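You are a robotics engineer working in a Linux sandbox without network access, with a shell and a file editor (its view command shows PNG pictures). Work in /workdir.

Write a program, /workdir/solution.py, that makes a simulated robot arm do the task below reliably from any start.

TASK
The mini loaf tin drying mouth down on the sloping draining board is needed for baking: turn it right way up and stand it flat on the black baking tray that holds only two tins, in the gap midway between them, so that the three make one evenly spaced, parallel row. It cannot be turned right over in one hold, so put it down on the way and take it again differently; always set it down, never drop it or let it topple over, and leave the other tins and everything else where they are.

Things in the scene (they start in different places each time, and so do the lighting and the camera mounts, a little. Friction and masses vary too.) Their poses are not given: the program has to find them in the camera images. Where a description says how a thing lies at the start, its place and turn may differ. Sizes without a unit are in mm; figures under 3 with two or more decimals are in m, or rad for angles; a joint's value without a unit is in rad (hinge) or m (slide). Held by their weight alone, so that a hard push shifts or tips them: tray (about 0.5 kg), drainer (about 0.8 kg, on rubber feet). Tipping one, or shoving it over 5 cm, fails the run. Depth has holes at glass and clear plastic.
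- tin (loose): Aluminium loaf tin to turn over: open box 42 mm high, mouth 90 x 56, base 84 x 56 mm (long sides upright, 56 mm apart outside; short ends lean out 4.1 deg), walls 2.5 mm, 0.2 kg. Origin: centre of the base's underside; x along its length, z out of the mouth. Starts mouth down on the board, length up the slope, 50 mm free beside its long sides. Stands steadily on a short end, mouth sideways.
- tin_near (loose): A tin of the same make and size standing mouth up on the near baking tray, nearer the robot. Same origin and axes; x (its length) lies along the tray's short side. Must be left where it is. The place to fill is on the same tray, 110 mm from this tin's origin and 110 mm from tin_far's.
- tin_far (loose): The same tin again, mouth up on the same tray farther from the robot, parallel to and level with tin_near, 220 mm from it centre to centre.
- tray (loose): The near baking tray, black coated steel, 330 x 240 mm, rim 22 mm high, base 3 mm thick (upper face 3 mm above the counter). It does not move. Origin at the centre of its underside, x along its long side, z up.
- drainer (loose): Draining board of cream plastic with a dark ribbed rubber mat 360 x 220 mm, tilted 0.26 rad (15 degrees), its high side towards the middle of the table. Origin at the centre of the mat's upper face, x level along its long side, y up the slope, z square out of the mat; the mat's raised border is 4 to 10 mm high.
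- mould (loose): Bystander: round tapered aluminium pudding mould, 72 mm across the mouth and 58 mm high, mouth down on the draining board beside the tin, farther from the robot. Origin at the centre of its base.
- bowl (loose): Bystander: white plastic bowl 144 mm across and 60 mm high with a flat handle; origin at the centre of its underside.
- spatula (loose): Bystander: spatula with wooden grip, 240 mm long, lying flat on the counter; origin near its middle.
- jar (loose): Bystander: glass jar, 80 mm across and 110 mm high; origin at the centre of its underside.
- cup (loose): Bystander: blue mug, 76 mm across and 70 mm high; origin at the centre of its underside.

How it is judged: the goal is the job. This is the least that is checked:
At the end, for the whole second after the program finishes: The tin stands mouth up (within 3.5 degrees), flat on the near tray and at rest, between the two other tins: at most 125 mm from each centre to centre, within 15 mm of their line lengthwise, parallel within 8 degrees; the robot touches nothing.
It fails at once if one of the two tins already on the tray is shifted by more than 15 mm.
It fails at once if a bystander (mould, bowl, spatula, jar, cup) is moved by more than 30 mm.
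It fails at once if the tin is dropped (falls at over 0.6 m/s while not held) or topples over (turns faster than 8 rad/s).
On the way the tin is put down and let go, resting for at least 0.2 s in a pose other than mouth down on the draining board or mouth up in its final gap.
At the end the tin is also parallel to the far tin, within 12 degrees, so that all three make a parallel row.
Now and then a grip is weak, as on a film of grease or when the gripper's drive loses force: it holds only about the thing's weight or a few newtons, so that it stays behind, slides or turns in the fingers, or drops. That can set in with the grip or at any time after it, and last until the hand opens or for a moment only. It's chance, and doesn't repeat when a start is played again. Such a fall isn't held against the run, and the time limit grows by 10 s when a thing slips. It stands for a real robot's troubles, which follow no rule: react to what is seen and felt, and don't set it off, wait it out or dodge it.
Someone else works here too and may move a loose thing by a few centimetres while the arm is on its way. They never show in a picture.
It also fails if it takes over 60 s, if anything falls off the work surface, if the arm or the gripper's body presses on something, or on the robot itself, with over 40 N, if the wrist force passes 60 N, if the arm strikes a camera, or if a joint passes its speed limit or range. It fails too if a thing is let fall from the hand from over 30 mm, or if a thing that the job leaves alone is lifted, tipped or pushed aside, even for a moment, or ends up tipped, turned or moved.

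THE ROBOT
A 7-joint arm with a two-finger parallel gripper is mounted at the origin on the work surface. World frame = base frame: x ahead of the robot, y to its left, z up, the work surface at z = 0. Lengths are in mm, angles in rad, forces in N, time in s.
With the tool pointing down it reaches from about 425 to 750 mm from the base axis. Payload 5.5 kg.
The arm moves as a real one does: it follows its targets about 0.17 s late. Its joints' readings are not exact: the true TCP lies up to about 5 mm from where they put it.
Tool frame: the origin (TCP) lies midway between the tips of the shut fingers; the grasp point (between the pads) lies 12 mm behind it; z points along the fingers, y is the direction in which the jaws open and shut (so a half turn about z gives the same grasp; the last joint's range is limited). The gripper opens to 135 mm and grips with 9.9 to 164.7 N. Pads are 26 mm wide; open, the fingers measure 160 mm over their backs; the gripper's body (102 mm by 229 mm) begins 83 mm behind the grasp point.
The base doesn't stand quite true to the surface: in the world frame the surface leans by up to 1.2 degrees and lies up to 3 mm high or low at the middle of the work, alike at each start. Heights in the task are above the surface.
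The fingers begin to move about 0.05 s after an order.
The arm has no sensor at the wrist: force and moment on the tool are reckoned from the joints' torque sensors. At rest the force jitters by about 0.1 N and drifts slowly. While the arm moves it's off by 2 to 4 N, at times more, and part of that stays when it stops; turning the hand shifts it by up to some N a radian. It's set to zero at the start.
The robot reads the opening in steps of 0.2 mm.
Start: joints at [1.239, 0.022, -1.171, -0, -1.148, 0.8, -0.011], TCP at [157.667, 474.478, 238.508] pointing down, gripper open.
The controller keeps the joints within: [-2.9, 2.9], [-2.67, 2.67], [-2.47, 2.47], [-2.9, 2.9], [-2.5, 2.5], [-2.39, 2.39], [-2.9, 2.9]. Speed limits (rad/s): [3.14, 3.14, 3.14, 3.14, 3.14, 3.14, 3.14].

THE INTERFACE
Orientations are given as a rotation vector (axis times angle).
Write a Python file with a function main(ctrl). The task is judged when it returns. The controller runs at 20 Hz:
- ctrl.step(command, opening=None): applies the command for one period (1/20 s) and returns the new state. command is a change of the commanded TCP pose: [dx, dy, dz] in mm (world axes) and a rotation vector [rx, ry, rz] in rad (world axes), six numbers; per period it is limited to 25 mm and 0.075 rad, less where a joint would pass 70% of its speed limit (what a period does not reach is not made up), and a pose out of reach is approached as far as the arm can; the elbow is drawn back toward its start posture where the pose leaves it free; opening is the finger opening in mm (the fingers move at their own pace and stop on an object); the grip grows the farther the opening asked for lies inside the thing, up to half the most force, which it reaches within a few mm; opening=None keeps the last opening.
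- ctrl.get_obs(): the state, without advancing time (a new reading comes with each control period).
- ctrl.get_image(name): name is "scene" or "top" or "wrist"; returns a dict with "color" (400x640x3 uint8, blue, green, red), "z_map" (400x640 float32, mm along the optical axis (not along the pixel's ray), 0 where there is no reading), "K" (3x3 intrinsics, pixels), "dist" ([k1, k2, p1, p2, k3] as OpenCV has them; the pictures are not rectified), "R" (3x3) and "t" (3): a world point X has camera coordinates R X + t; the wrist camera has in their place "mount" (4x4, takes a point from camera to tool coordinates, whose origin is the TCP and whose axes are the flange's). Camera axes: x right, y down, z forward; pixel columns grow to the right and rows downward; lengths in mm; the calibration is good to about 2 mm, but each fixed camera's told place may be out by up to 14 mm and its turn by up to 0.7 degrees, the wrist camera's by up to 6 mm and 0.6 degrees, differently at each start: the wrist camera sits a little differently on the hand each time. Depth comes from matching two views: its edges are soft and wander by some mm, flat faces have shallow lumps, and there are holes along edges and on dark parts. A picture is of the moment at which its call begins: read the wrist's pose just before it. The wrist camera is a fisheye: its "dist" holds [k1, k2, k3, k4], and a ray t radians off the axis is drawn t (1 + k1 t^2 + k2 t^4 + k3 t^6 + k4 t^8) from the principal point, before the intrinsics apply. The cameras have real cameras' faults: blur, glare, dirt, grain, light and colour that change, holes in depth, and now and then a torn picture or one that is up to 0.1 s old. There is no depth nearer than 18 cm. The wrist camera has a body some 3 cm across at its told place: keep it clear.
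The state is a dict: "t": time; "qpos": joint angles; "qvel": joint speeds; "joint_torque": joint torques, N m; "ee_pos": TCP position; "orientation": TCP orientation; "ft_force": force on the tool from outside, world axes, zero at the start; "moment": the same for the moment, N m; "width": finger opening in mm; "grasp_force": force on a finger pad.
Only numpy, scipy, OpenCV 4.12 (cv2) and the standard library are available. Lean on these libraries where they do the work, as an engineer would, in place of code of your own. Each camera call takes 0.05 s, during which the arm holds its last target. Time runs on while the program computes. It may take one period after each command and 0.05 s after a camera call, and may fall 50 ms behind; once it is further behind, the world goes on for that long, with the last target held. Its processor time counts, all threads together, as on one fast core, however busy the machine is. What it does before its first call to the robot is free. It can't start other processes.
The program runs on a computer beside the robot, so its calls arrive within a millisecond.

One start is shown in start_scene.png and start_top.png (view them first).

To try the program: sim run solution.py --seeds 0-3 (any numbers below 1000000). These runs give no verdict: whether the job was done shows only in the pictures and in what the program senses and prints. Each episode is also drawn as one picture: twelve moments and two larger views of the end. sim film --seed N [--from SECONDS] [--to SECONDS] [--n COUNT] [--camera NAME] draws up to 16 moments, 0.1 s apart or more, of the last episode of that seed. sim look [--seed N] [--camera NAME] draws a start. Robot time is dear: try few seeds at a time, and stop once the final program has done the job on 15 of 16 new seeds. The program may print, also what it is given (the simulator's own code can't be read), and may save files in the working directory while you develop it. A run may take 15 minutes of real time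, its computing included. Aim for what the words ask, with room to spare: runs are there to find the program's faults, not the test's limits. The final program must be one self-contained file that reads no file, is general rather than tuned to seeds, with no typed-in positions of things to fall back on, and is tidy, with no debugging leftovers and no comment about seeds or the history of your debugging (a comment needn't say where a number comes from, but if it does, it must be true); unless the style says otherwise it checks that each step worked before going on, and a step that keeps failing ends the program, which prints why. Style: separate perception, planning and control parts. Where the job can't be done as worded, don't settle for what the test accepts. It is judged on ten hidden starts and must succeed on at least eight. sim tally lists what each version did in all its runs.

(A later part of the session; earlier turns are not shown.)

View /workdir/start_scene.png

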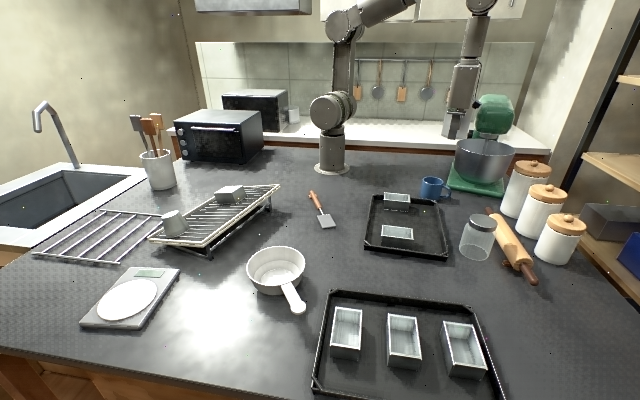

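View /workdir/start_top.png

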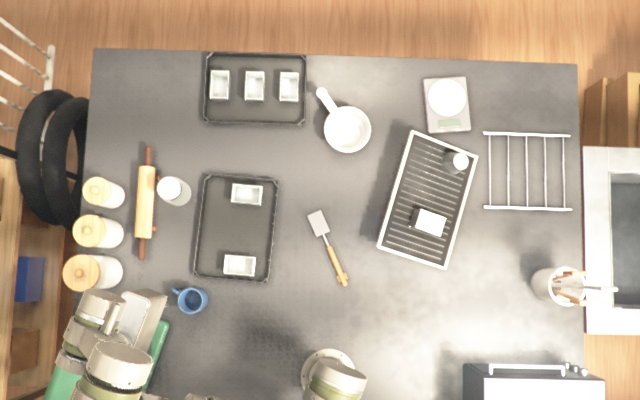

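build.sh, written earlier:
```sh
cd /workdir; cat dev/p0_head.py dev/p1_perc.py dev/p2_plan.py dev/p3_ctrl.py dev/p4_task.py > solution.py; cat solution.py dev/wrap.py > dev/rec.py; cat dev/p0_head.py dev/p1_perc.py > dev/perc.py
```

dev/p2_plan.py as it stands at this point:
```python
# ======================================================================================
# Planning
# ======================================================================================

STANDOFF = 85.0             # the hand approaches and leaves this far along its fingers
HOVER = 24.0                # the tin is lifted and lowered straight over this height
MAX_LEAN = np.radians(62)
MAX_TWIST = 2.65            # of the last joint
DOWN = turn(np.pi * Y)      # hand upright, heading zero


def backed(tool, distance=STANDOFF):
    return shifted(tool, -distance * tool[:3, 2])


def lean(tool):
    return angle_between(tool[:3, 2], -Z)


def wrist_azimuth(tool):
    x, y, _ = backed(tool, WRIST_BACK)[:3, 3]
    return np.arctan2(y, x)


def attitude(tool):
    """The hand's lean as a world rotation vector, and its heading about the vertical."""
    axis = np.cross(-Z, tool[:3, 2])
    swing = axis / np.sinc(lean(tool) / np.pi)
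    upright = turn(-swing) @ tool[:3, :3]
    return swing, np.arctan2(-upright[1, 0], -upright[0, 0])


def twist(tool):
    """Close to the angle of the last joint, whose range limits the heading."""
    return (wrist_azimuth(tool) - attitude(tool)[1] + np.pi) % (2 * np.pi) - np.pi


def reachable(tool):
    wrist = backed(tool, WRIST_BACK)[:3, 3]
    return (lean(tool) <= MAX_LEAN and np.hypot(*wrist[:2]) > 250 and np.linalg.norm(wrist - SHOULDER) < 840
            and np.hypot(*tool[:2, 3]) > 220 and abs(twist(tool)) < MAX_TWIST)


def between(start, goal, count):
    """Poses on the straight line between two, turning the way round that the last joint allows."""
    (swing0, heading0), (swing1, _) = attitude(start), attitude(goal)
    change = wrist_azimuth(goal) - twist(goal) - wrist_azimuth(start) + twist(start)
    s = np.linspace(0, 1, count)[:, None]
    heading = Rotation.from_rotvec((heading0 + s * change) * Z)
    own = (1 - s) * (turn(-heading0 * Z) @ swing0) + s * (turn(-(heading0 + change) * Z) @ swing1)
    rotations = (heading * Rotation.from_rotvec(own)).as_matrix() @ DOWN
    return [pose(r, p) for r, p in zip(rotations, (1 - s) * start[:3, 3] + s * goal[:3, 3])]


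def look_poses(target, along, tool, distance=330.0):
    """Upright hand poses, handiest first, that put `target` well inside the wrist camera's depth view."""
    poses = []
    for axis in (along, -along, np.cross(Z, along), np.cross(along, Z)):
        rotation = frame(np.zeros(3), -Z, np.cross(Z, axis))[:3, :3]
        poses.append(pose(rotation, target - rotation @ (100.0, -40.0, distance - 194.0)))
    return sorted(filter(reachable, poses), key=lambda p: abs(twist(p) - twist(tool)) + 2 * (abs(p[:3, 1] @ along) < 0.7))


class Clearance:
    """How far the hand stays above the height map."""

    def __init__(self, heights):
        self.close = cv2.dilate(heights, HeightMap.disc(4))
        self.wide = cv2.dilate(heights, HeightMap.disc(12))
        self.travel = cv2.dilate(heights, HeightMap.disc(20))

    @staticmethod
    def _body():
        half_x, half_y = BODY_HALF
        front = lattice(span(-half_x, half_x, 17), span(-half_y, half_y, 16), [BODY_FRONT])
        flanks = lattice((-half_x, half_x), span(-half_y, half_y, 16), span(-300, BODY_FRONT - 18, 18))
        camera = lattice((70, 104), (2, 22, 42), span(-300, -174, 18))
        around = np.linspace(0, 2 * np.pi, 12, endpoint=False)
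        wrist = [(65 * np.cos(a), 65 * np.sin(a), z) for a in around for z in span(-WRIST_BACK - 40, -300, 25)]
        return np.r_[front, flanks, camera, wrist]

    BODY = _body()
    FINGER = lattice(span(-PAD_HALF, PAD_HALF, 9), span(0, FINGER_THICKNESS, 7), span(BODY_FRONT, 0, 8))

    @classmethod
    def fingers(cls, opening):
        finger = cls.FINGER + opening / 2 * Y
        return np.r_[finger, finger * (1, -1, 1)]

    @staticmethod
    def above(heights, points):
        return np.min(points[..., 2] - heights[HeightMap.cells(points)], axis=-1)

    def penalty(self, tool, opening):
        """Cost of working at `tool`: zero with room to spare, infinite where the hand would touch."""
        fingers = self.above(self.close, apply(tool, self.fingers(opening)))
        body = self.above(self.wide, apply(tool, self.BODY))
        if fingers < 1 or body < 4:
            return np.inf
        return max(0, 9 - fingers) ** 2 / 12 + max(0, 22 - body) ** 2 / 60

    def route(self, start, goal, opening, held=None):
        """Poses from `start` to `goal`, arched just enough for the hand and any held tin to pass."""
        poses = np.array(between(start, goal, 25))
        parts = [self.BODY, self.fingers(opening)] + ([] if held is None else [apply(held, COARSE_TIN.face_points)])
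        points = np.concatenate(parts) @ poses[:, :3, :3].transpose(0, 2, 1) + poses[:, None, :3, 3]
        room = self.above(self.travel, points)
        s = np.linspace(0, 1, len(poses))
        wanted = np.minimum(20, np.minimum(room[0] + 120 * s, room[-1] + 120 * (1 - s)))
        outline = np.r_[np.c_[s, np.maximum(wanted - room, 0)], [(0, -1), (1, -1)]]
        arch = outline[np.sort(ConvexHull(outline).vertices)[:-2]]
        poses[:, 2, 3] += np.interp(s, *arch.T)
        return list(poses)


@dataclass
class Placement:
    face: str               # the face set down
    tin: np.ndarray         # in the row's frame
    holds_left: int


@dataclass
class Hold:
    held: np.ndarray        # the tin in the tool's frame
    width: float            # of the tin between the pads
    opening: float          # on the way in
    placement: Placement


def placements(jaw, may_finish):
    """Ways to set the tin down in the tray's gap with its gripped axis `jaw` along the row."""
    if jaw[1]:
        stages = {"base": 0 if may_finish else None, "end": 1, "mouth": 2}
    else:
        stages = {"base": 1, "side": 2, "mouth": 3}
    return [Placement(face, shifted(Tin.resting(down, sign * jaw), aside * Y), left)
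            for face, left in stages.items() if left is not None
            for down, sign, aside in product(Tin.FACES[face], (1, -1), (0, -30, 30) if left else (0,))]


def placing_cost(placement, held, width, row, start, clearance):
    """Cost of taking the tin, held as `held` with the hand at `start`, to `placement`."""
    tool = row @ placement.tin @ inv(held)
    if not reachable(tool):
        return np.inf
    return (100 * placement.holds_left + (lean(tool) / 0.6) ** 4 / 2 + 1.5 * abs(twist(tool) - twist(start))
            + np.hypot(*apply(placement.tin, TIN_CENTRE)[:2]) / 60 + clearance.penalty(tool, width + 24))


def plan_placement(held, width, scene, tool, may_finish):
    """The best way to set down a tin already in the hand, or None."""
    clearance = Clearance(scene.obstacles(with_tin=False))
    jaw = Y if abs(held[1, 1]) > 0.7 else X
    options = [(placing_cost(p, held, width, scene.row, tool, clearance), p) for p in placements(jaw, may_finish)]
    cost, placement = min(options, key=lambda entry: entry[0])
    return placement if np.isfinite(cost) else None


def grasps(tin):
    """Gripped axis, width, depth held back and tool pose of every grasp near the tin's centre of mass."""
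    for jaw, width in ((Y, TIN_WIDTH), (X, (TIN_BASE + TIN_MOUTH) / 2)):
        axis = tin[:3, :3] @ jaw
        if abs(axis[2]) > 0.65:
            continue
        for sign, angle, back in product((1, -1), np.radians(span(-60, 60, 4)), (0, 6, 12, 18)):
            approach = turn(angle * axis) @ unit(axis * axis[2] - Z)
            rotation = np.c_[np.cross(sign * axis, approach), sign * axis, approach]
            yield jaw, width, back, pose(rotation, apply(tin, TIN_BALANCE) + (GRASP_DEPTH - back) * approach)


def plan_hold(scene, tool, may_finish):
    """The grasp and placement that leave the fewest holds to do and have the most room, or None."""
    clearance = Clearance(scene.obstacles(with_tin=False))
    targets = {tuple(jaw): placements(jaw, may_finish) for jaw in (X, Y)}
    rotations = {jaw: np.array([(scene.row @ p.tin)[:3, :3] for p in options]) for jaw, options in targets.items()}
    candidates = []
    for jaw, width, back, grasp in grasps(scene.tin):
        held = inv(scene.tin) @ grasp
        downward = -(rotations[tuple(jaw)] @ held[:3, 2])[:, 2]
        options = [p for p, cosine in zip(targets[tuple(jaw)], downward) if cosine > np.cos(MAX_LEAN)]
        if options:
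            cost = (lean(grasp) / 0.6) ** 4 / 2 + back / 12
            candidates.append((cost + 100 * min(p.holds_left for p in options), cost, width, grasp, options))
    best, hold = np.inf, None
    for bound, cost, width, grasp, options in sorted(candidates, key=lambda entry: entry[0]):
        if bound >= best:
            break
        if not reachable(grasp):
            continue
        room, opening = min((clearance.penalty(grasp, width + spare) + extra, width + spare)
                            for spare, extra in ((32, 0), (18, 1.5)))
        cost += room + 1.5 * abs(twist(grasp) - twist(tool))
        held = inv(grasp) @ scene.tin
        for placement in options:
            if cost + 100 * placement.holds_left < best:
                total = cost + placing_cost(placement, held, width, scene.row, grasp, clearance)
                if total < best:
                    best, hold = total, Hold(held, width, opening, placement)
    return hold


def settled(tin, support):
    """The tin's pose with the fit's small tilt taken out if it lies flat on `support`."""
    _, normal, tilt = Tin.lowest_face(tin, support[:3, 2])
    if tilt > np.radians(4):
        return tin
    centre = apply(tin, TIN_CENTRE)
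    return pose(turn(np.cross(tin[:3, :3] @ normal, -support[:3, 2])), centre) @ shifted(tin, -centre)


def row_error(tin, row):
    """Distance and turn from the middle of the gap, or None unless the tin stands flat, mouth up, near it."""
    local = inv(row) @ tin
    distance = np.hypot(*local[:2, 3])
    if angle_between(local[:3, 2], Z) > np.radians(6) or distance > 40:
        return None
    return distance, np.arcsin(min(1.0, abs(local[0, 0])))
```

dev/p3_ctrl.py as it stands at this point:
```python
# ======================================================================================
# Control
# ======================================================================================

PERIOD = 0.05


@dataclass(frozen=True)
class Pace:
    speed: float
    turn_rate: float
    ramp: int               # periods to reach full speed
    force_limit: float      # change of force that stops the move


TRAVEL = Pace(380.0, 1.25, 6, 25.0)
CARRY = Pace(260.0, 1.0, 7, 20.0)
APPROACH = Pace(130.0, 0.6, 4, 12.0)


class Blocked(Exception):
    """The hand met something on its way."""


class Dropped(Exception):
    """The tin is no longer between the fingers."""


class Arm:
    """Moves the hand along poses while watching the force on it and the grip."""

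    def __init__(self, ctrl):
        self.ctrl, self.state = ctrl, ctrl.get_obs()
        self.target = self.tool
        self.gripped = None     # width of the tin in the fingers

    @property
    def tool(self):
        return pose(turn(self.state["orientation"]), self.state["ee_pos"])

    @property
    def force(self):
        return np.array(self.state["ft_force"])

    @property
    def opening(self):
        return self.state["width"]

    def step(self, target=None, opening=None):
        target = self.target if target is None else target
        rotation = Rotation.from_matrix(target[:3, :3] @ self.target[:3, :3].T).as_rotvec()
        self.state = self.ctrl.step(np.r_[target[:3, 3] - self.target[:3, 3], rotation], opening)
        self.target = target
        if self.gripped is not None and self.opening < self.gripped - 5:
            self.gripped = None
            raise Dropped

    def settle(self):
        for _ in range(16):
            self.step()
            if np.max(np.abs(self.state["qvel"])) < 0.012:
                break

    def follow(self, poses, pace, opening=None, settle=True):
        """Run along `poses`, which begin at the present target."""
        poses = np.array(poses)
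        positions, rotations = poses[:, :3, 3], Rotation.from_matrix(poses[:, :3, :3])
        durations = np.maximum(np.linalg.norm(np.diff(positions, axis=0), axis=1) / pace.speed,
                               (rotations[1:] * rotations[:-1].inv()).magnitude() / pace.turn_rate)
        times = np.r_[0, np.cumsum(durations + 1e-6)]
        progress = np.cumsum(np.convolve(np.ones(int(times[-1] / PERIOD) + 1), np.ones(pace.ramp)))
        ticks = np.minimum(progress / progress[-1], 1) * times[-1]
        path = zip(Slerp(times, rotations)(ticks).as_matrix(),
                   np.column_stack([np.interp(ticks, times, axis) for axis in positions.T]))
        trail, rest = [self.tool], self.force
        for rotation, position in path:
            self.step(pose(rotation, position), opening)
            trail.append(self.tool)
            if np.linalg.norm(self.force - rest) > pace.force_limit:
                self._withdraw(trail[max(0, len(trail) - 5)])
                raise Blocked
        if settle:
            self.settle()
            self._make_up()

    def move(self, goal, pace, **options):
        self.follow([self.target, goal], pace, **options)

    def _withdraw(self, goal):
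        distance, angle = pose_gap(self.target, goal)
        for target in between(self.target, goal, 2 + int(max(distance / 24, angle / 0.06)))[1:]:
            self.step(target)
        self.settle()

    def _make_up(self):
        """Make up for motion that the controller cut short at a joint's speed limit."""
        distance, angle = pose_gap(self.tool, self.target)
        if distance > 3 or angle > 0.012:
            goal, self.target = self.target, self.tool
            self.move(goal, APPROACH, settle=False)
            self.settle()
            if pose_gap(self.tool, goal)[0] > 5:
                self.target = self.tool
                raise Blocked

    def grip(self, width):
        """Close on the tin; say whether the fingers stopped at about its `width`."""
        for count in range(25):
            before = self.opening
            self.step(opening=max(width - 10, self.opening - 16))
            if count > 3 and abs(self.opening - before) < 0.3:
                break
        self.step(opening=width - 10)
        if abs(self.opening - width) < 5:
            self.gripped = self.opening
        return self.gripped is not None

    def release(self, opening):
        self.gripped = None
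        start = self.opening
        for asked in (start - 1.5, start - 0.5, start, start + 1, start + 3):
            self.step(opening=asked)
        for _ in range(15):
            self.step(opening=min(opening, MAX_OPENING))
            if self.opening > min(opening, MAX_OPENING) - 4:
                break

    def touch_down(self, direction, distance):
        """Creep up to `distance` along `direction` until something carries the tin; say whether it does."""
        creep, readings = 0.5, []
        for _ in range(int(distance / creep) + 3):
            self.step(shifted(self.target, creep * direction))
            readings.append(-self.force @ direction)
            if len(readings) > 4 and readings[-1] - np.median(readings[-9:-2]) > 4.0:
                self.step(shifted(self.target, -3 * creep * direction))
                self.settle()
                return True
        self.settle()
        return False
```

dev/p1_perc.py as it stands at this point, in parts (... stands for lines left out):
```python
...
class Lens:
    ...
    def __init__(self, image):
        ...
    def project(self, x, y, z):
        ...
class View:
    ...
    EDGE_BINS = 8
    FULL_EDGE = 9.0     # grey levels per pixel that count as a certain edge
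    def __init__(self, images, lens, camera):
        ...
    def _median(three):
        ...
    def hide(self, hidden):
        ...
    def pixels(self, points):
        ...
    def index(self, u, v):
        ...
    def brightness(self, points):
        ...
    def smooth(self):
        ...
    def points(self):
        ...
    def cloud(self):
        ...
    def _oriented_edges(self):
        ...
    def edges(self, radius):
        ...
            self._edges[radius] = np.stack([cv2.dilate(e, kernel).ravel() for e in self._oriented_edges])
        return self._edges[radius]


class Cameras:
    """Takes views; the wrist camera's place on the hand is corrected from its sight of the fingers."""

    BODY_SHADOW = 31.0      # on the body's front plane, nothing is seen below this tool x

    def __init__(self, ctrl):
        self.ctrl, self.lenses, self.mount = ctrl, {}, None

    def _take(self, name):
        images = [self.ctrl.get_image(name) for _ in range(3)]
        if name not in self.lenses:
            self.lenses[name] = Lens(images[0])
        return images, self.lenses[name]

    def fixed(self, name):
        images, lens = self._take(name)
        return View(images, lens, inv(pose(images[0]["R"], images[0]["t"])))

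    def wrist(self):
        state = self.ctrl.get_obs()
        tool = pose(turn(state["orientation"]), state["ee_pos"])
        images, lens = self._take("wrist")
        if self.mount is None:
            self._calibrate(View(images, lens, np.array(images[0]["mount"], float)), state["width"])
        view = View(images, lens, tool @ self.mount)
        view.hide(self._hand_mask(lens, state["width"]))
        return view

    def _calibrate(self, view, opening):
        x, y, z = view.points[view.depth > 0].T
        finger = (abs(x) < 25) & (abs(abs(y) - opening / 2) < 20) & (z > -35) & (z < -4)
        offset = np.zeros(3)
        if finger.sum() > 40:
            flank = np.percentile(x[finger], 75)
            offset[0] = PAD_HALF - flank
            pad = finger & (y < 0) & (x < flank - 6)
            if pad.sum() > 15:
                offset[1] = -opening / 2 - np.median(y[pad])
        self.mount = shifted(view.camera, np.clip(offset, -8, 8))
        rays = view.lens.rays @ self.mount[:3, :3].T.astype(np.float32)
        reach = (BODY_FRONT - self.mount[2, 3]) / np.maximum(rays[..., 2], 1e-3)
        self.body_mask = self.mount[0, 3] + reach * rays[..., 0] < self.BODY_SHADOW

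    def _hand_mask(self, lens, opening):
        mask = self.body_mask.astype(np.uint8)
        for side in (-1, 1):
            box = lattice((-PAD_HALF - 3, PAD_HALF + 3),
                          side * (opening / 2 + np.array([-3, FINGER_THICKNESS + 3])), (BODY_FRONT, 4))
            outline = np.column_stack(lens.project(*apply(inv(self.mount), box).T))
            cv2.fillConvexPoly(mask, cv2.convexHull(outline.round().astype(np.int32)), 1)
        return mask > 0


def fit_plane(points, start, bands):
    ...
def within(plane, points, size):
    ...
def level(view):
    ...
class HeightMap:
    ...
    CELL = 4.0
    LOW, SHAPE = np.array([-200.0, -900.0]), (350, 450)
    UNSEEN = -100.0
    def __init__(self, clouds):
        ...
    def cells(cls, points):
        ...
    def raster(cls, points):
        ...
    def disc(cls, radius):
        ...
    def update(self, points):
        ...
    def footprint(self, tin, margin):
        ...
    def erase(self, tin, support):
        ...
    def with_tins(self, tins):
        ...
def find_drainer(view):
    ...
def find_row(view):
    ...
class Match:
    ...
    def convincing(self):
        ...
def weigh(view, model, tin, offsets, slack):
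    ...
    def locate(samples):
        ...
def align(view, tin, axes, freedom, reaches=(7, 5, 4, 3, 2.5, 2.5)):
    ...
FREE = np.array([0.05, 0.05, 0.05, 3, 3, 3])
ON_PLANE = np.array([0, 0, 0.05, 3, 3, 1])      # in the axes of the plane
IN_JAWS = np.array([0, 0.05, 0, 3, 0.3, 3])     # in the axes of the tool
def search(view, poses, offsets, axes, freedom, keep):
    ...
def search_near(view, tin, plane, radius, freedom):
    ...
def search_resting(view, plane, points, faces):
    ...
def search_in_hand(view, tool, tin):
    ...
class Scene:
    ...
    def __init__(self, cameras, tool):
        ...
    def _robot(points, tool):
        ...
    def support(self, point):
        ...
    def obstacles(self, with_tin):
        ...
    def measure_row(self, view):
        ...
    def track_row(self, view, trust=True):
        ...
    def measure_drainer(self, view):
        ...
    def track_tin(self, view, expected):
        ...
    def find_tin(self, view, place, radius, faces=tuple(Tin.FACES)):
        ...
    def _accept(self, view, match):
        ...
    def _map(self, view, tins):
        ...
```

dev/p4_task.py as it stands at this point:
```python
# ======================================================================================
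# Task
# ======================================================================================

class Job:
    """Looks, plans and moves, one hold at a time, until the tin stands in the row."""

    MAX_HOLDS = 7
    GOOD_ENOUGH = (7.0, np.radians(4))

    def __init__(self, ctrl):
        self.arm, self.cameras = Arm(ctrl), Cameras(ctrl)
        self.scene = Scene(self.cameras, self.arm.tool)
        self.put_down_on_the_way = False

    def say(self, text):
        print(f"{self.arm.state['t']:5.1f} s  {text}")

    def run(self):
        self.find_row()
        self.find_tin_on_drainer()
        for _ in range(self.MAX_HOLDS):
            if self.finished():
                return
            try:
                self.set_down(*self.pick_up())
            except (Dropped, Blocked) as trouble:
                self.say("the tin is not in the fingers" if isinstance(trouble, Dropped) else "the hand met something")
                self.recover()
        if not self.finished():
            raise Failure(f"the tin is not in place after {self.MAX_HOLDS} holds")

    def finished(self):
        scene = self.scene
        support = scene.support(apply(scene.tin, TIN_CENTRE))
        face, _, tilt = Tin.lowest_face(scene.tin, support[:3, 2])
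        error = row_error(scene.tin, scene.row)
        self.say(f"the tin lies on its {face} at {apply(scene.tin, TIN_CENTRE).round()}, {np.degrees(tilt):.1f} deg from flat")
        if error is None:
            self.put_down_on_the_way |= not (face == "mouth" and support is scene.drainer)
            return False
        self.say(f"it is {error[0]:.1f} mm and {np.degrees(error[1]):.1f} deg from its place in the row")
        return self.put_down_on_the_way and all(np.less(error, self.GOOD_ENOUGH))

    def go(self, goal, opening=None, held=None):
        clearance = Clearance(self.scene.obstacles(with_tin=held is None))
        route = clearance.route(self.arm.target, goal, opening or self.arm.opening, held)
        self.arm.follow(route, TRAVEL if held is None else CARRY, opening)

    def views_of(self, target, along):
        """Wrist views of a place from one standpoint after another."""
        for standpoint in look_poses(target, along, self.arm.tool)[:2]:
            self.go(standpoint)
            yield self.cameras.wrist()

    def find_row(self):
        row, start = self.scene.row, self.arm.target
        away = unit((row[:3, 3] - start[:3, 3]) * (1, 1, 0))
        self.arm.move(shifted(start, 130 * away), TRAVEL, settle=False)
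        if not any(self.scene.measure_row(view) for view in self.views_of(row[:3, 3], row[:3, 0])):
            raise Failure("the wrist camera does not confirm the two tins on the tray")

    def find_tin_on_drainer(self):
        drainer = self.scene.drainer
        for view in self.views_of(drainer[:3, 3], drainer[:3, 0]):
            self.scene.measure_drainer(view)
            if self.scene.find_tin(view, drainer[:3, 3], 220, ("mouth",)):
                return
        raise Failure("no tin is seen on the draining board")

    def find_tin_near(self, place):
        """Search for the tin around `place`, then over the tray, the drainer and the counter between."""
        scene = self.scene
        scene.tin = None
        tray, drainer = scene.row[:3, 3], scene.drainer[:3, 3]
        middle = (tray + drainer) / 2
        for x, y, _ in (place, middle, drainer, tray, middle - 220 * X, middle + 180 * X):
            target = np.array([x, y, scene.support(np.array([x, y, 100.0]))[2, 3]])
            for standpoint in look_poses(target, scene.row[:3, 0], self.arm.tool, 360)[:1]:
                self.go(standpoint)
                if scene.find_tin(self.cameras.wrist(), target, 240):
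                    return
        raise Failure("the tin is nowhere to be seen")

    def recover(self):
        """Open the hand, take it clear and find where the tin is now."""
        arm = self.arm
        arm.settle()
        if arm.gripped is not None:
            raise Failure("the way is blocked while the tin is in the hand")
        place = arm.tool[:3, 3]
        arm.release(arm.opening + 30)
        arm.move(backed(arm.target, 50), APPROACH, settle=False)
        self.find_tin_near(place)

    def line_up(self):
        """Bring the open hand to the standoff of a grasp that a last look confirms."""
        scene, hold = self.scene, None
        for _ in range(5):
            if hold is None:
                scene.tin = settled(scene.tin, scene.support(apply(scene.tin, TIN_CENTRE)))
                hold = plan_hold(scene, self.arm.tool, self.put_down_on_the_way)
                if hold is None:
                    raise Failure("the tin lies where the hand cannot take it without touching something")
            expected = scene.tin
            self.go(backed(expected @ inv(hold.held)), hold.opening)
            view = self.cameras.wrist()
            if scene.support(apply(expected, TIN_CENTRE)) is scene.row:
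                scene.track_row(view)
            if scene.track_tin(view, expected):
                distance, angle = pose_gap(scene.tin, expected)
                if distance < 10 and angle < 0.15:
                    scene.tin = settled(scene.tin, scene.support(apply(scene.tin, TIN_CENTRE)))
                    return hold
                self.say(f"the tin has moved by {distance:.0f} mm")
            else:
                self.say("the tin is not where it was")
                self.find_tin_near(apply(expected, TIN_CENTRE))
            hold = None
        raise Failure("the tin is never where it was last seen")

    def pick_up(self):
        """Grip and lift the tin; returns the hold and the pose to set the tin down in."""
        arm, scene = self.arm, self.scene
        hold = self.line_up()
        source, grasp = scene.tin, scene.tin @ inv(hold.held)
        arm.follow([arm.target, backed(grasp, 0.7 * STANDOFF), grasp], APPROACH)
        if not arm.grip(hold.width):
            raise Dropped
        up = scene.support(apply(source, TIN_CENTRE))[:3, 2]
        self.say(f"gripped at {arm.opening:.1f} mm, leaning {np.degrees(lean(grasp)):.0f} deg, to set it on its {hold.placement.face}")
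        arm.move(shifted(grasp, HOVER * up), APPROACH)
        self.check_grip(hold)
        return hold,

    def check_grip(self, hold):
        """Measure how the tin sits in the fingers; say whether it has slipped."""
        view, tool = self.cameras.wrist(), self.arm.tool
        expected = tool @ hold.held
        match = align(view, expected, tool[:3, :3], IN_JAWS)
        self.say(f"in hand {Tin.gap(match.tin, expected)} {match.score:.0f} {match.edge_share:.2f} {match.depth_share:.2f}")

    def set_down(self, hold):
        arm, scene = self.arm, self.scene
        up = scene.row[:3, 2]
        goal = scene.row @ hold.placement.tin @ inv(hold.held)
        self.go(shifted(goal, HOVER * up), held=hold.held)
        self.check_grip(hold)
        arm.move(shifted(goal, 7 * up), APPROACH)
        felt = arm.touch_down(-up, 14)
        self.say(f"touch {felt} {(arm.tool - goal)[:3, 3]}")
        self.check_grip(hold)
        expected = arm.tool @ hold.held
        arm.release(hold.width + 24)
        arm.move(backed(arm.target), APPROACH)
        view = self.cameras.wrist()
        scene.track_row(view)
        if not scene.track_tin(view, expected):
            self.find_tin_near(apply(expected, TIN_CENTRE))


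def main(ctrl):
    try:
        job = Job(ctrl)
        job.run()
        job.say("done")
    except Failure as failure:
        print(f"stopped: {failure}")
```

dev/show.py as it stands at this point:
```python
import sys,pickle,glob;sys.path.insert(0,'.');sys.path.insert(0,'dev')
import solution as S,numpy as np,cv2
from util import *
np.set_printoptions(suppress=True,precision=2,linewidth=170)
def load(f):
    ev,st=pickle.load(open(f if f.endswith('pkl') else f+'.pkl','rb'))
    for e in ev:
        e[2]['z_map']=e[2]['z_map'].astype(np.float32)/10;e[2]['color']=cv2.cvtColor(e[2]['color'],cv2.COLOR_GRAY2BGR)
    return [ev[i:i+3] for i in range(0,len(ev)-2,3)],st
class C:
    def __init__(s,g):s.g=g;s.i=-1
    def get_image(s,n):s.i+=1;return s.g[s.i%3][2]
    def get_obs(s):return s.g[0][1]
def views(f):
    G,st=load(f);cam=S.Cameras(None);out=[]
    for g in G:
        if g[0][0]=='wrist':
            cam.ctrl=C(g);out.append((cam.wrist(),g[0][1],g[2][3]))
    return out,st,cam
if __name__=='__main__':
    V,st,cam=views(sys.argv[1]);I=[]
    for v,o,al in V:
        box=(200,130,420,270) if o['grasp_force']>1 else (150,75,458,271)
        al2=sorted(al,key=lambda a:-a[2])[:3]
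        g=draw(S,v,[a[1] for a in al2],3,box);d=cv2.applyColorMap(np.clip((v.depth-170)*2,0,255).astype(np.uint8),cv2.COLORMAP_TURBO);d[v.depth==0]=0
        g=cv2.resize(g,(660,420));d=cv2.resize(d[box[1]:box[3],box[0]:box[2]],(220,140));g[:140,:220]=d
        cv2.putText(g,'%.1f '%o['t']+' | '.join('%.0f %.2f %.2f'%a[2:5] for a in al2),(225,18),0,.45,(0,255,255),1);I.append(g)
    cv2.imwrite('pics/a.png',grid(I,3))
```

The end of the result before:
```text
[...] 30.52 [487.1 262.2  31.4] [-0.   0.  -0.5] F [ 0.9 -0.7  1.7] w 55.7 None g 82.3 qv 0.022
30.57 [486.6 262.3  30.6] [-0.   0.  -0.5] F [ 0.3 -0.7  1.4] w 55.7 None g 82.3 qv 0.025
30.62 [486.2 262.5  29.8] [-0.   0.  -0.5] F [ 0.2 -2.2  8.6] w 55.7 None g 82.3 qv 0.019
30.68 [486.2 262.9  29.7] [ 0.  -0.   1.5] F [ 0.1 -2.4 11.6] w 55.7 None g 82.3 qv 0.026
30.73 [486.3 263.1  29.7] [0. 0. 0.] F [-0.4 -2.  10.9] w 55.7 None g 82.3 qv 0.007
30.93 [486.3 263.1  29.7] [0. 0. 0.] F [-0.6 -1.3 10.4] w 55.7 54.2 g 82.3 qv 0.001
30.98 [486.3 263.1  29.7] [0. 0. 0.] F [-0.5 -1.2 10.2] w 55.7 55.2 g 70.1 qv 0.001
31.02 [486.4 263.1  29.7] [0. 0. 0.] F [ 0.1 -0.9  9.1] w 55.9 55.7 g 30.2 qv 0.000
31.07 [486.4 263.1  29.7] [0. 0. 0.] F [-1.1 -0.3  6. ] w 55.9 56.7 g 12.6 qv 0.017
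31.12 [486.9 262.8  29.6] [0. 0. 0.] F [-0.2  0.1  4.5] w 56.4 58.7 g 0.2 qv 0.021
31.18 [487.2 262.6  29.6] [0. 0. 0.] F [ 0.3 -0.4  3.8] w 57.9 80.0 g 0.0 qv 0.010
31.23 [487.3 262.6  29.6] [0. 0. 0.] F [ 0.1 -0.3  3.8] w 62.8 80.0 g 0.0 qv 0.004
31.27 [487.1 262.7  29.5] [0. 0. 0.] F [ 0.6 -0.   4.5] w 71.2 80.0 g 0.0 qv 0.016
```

```bash
cd /workdir; python3 - <<'E'
def sub(f,*pairs):
    s=open(f).read()
    for a,b in pairs:
        assert a in s,(f,a)
        s=s.replace(a,b)
    open(f,'w').write(s)
sub('dev/p2_plan.py',
('''def reachable(tool):''','''def heading_change(start, goal):
    """Turn about the vertical from one pose to the other, the way round that the last joint allows."""
    return wrist_azimuth(goal) - twist(goal) - wrist_azimuth(start) + twist(start)


def reachable(tool):'''),
('''    change = wrist_azimuth(goal) - twist(goal) - wrist_azimuth(start) + twist(start)
''','''    change = heading_change(start, goal)
'''),
(''', turning the way round that the last joint allows."""
    (swing0''','''; heading and lean change evenly."""
    (swing0'''),
('abs(twist(p) - twist(tool)) + 2 *','abs(heading_change(tool, p)) + 2 *'),
('abs(twist(tool) - twist(start))','abs(heading_change(start, tool))'),
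('abs(twist(grasp) - twist(tool))','abs(heading_change(tool, grasp))'),
('MAX_TWIST = 2.65 ','MAX_TWIST = 2.72 '))
sub('dev/p3_ctrl.py',('distance > 3 or angle > 0.012','distance > 6 or angle > 0.025'),('goal)[0] > 5','goal)[0] > 6'))
sub('dev/p1_perc.py',
('''    BODY_SHADOW = 31.0      # on the body's front plane, nothing is seen below this tool x
''','''    # On the body's front plane the view ends at this tool x: between the fingers, and beside them.
    SHADOW_BETWEEN, SHADOW_BESIDE = 24.0, 31.0
'''),
('def wrist(self):','def wrist(self, holding=False):'),
('view.hide(self._hand_mask(lens, state["width"]))','view.hide(self.front_x < self.SHADOW_BETWEEN if holding else self._hand_mask(lens, state["width"]))'),
('self.body_mask = self.mount[0, 3] + reach * rays[..., 0] < self.BODY_SHADOW','self.front_x = self.mount[0, 3] + reach * rays[..., 0]'),
('self.body_mask.astype','(self.front_x < self.SHADOW_BESIDE).astype'),
('self.lenses, self.mount = ctrl, {}, None','self.lenses = ctrl, {}\n        self.mount = self.front_x = None'))
sub('dev/p4_task.py',('view, tool = self.cameras.wrist(), self.arm.tool','view, tool = self.cameras.wrist(True), self.arm.tool\n        self.cameras.fixed("scene")'),
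('''        self.say(f"in hand {Tin.gap(match.tin, expected)} {match.score:.0f} {match.edge_share:.2f} {match.depth_share:.2f}")''',
'''        for match in (match,search_in_hand(view,tool,expected)):
            self.say(f"in hand {np.round(np.multiply(Tin.gap(match.tin, expected),(1,57.3)),1)} {match.score:.0f} {match.edge_share:.2f} {match.depth_share:.2f} grip {self.arm.state['grasp_force']:.0f}")'''),
('''        up = scene.support(apply(source''','''        hold.held = inv(arm.tool) @ source
        hold.held[1, 3] -= apply(hold.held, TIN_CENTRE)[1]
        up = scene.support(apply(source'''),('7 * up','8 * up'),('-up, 14','-up, 15'))
sub('dev/show.py',('cam.wrist()',"cam.wrist(g[0][1]['grasp_force']>1)"))
E
sh dev/build.sh; sim run dev/rec.py --seeds 1-4
```

```text
seed 1: ran (29.23 s, 0.43 s of it while the program computed)
  peaks (forces smoothed over 0.04 s; joint_speed as a share of its limit): {'wrist_N': 7.03, 'joint_speed': 0.67}
  printed:
      4.4 s  the tin lies on its mouth at [ 424. -162.   90.], 5.4 deg from flat
      7.9 s  gripped at 55.7 mm, leaning 39 deg, to set it on its end
      8.6 s  in hand [1.  0.2] 138 0.80 1.00 grip 82
      8.6 s  in hand [1.  0.2] 138 0.80 1.00 grip 82
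     11.6 s  in hand [1.2 0.1] 117 0.64 1.00 grip 82
     11.6 s  in hand [1.2 0.1] 117 0.64 1.00 grip 82
     13.1 s  touch True [0.77841088 0.47051205 5.02972012]
     13.1 s  in hand [1.9 0.4] 99 0.65 1.00 grip 82
     13.1 s  in hand [2.1 0.3] 103 0.67 1.00 grip 82
     15.0 s  the tin lies on its end at [493. 298.  52.], 1.2 deg from flat
     19.8 s  gripped at 55.7 mm, leaning 44 deg, to set it on its base
     20.9 s  in hand [0.8 2.8] 143 0.94 0.94 grip 82
     20.9 s  in hand [0.8 3. ] 151 0.94 0.94 grip 82
     23.9 s  in hand [2.  0.9] 71 0.63 1.00 grip 82
     23.9 s  in hand [1.7 1.1] 71 0.63 1.00 grip 82
     25.8 s  touch True [0.64421216 0.10088047 3.27643372]
     25.8 s  in hand [2.1 0.8] 83 0.70 1.00 grip 82
     25.8 s  in hand [2.1 0.9] 83 0.70 1.00 grip 82
     27.8 s  the tin lies on its base at [492. 295.  29.], 1.5 deg from flat
     27.8 s  it is 3.4 mm and 0.0 deg from its place in the row
     27.8 s  done
    /workdir/data/r_1799223803_60797
seed 2: ran (49.87 s, 1.02 s of it while the program computed)
  peaks (forces smoothed over 0.04 s; joint_speed as a share of its limit): {'wrist_N': 10.44, 'joint_speed': 0.68}
  printed:
      4.9 s  the tin lies on its mouth at [ 560. -309.   87.], 3.0 deg from flat
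      7.4 s  the hand met something
     11.5 s  the tin lies on its mouth at [ 561. -310.   88.], 3.1 deg from flat
     16.8 s  gripped at 55.5 mm, leaning 32 deg, to set it on its mouth
     17.5 s  in hand [1.3 0.1] 178 0.76 1.00 grip 82
     17.5 s  in hand [1.3 0.1] 178 0.76 1.00 grip 82
     20.9 s  in hand [1.2 0.2] 175 0.79 1.00 grip 82
     20.9 s  in hand [1.2 0.2] 175 0.79 1.00 grip 82
     23.0 s  touch True [0.12130425 0.57609707 0.37840968]
     23.0 s  in hand [1.3 0.3] 159 0.76 1.00 grip 82
     23.0 s  in hand [1.3 0.3] 159 0.76 1.00 grip 82
     24.9 s  the tin lies on its mouth at [560. 215.  27.], 1.0 deg from flat
     28.1 s  gripped at 55.7 mm, leaning 48 deg, to set it on its end
     28.8 s  in hand [0.7 0.7] 112 0.86 1.00 grip 82
     28.8 s  in hand [0.7 0.7] 112 0.86 1.00 grip 82
     31.7 s  in hand [0.3 0.2] 65 0.67 1.00 grip 82
     31.7 s  in hand [22.5 29.5] 139 0.96 1.00 grip 82
     33.8 s  touch True [-0.6477629   0.78577746  0.18277372]
     33.8 s  in hand [0.2 0.3] 77 0.72 1.00 grip 82
     33.8 s  in hand [22.4 29.4] 143 0.98 1.00 grip 82
     36.2 s  the tin lies on its end at [564. 213.  47.], 1.6 deg from flat
     40.5 s  gripped at 55.7 mm, leaning 44 deg, to set it on its base
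     41.2 s  in hand [0.5 1.2] 150 0.84 1.00 grip 82
     41.2 s  in hand [0.5 1.2] 150 0.84 1.00 grip 82
     43.8 s  in hand [0.4 1.3] 165 0.97 1.00 grip 82
     43.8 s  in hand [0.4 1.3] 165 0.97 1.00 grip 82
     46.0 s  touch True [-0.81189109  1.2023196   0.70678163]
     46.0 s  in hand [0.3 1.4] 166 0.98 1.00 grip 82
     46.0 s  in hand [0.3 1.4] 166 0.98 1.00 grip 82
     48.4 s  the tin lies on its base at [562. 216.  24.], 0.5 deg from flat
     48.4 s  it is 3.0 mm and 0.2 deg from its place in the row
     48.4 s  done
    /workdir/data/r_1799223885_17371
seed 3: ran (28.27 s, 0.47 s of it while the program computed)
  peaks (forces smoothed over 0.04 s; joint_speed as a share of its limit): {'wrist_N': 10.23, 'joint_speed': 0.43}
  printed:
      4.5 s  the tin lies on its mouth at [ 412. -270.   91.], 0.2 deg from flat
      8.0 s  gripped at 55.7 mm, leaning 40 deg, to set it on its end
      8.7 s  in hand [1.3 0.1] 140 0.92 0.99 grip 82
      8.7 s  in hand [1.3 0.1] 140 0.92 0.99 grip 82
     11.6 s  in hand [1.3 0.4] 119 0.73 1.00 grip 82
     11.6 s  in hand [1.3 0.4] 119 0.73 1.00 grip 82
     13.4 s  touch True [ 0.43455374 -0.25358     3.5264036 ]
     13.4 s  in hand [3.2 0. ] 108 0.66 1.00 grip 82
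     13.4 s  in hand [6.1 0.5] 113 0.64 1.00 grip 82
     15.3 s  the tin lies on its end at [549. 155.  54.], 1.8 deg from flat
     19.4 s  gripped at 55.7 mm, leaning 44 deg, to set it on its base
     20.2 s  in hand [1.8 4. ] 158 0.98 1.00 grip 82
     20.2 s  in hand [1.8 4.1] 158 0.98 1.00 grip 82
     22.9 s  in hand [1.5 0.6] 112 0.83 1.00 grip 82
     22.9 s  in hand [3.7 5.6] 134 0.82 0.98 grip 82
     24.9 s  touch True [ 0.40908278 -0.39235406  1.74871277]
     24.9 s  in hand [1.7 0.2] 88 0.72 1.00 grip 82
     24.9 s  in hand [18.  21.1] 88 0.72 0.81 grip 82
     26.8 s  the tin lies on its base at [549. 154.  31.], 1.0 deg from flat
     26.8 s  it is 5.6 mm and 0.1 deg from its place in the row
     26.8 s  done
    /workdir/data/r_1799223798_27764
seed 4: ran (37.36 s, 0.56 s of it while the program computed)
  peaks (forces smoothed over 0.04 s; joint_speed as a share of its limit): {'wrist_N': 11.67, 'joint_speed': 0.42}
  printed:
      4.8 s  the tin lies on its mouth at [ 489. -324.   87.], 4.8 deg from flat
      8.2 s  gripped at 55.7 mm, leaning 39 deg, to set it on its end
      8.9 s  in hand [1.2 0.1] 151 0.94 1.00 grip 82
      8.9 s  in hand [3.2 5.8] 131 0.89 0.80 grip 82
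     12.2 s  in hand [5.6 0.4] 101 0.58 0.93 grip 82
     12.2 s  in hand [7.3 0.5] 101 0.58 0.93 grip 82
     13.8 s  touch True [0.62836044 1.23355242 5.85696758]
     13.8 s  in hand [7.  0.6] 113 0.63 0.99 grip 82
     13.8 s  in hand [7.2 0.5] 114 0.63 0.99 grip 82
     15.7 s  the tin lies on its end at [528. 187.  48.], 1.6 deg from flat
     20.1 s  gripped at 55.7 mm, leaning 52 deg, to set it on its base
     20.9 s  in hand [1.  2.1] 134 0.92 1.00 grip 82
     20.9 s  in hand [ 9.7 11. ] 145 0.88 0.83 grip 82
     23.6 s  in hand [1.1 1.9] 109 0.80 1.00 grip 82
     23.6 s  in hand [10.7 11.5] 113 0.78 0.75 grip 82
     25.2 s  touch True [0.46656482 0.17991591 4.89284128]
     25.2 s  in hand [1.1 1.7] 106 0.77 1.00 grip 82
     25.2 s  in hand [10.8 11.4] 136 0.81 0.88 grip 82
     27.1 s  the tin lies on its base at [527. 178.  25.], 1.2 deg from flat
     27.1 s  it is 7.2 mm and 0.4 deg from its place in the row
     30.4 s  gripped at 55.7 mm, leaning 1 deg, to set it on its base
     31.1 s  in hand [2.  7.8] 129 0.95 0.81 grip 82
     31.1 s  in hand [2.1 7.8] 136 0.95 0.80 grip 82
     32.1 s  in hand [2.1 7.7] 133 0.95 0.84 grip 82
     32.1 s  in hand [2.1 7.7] 135 0.95 0.84 grip 82
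     34.0 s  touch True [0.23898654 0.44468909 1.32994018]
     34.0 s  in hand [2.1 7.7] 131 0.96 0.83 grip 82
     34.0 s  in hand [2.1 7.6] 132 0.96 0.83 grip 82
     35.9 s  the tin lies on its base at [527. 184.  22.], 2.3 deg from flat
     35.9 s  it is 1.8 mm and 0.1 deg from its place in the row
     35.9 s  done
    /workdir/data/r_1799223850_41384
seed 1 drawn, picture: /workdir/pics/film_12_1.png
seed 2 drawn, picture: /workdir/pics/film_12_2.png
seed 3 drawn, picture: /workdir/pics/film_12_3.png
seed 4 drawn, picture: /workdir/pics/film_12_4.png
4 run
```

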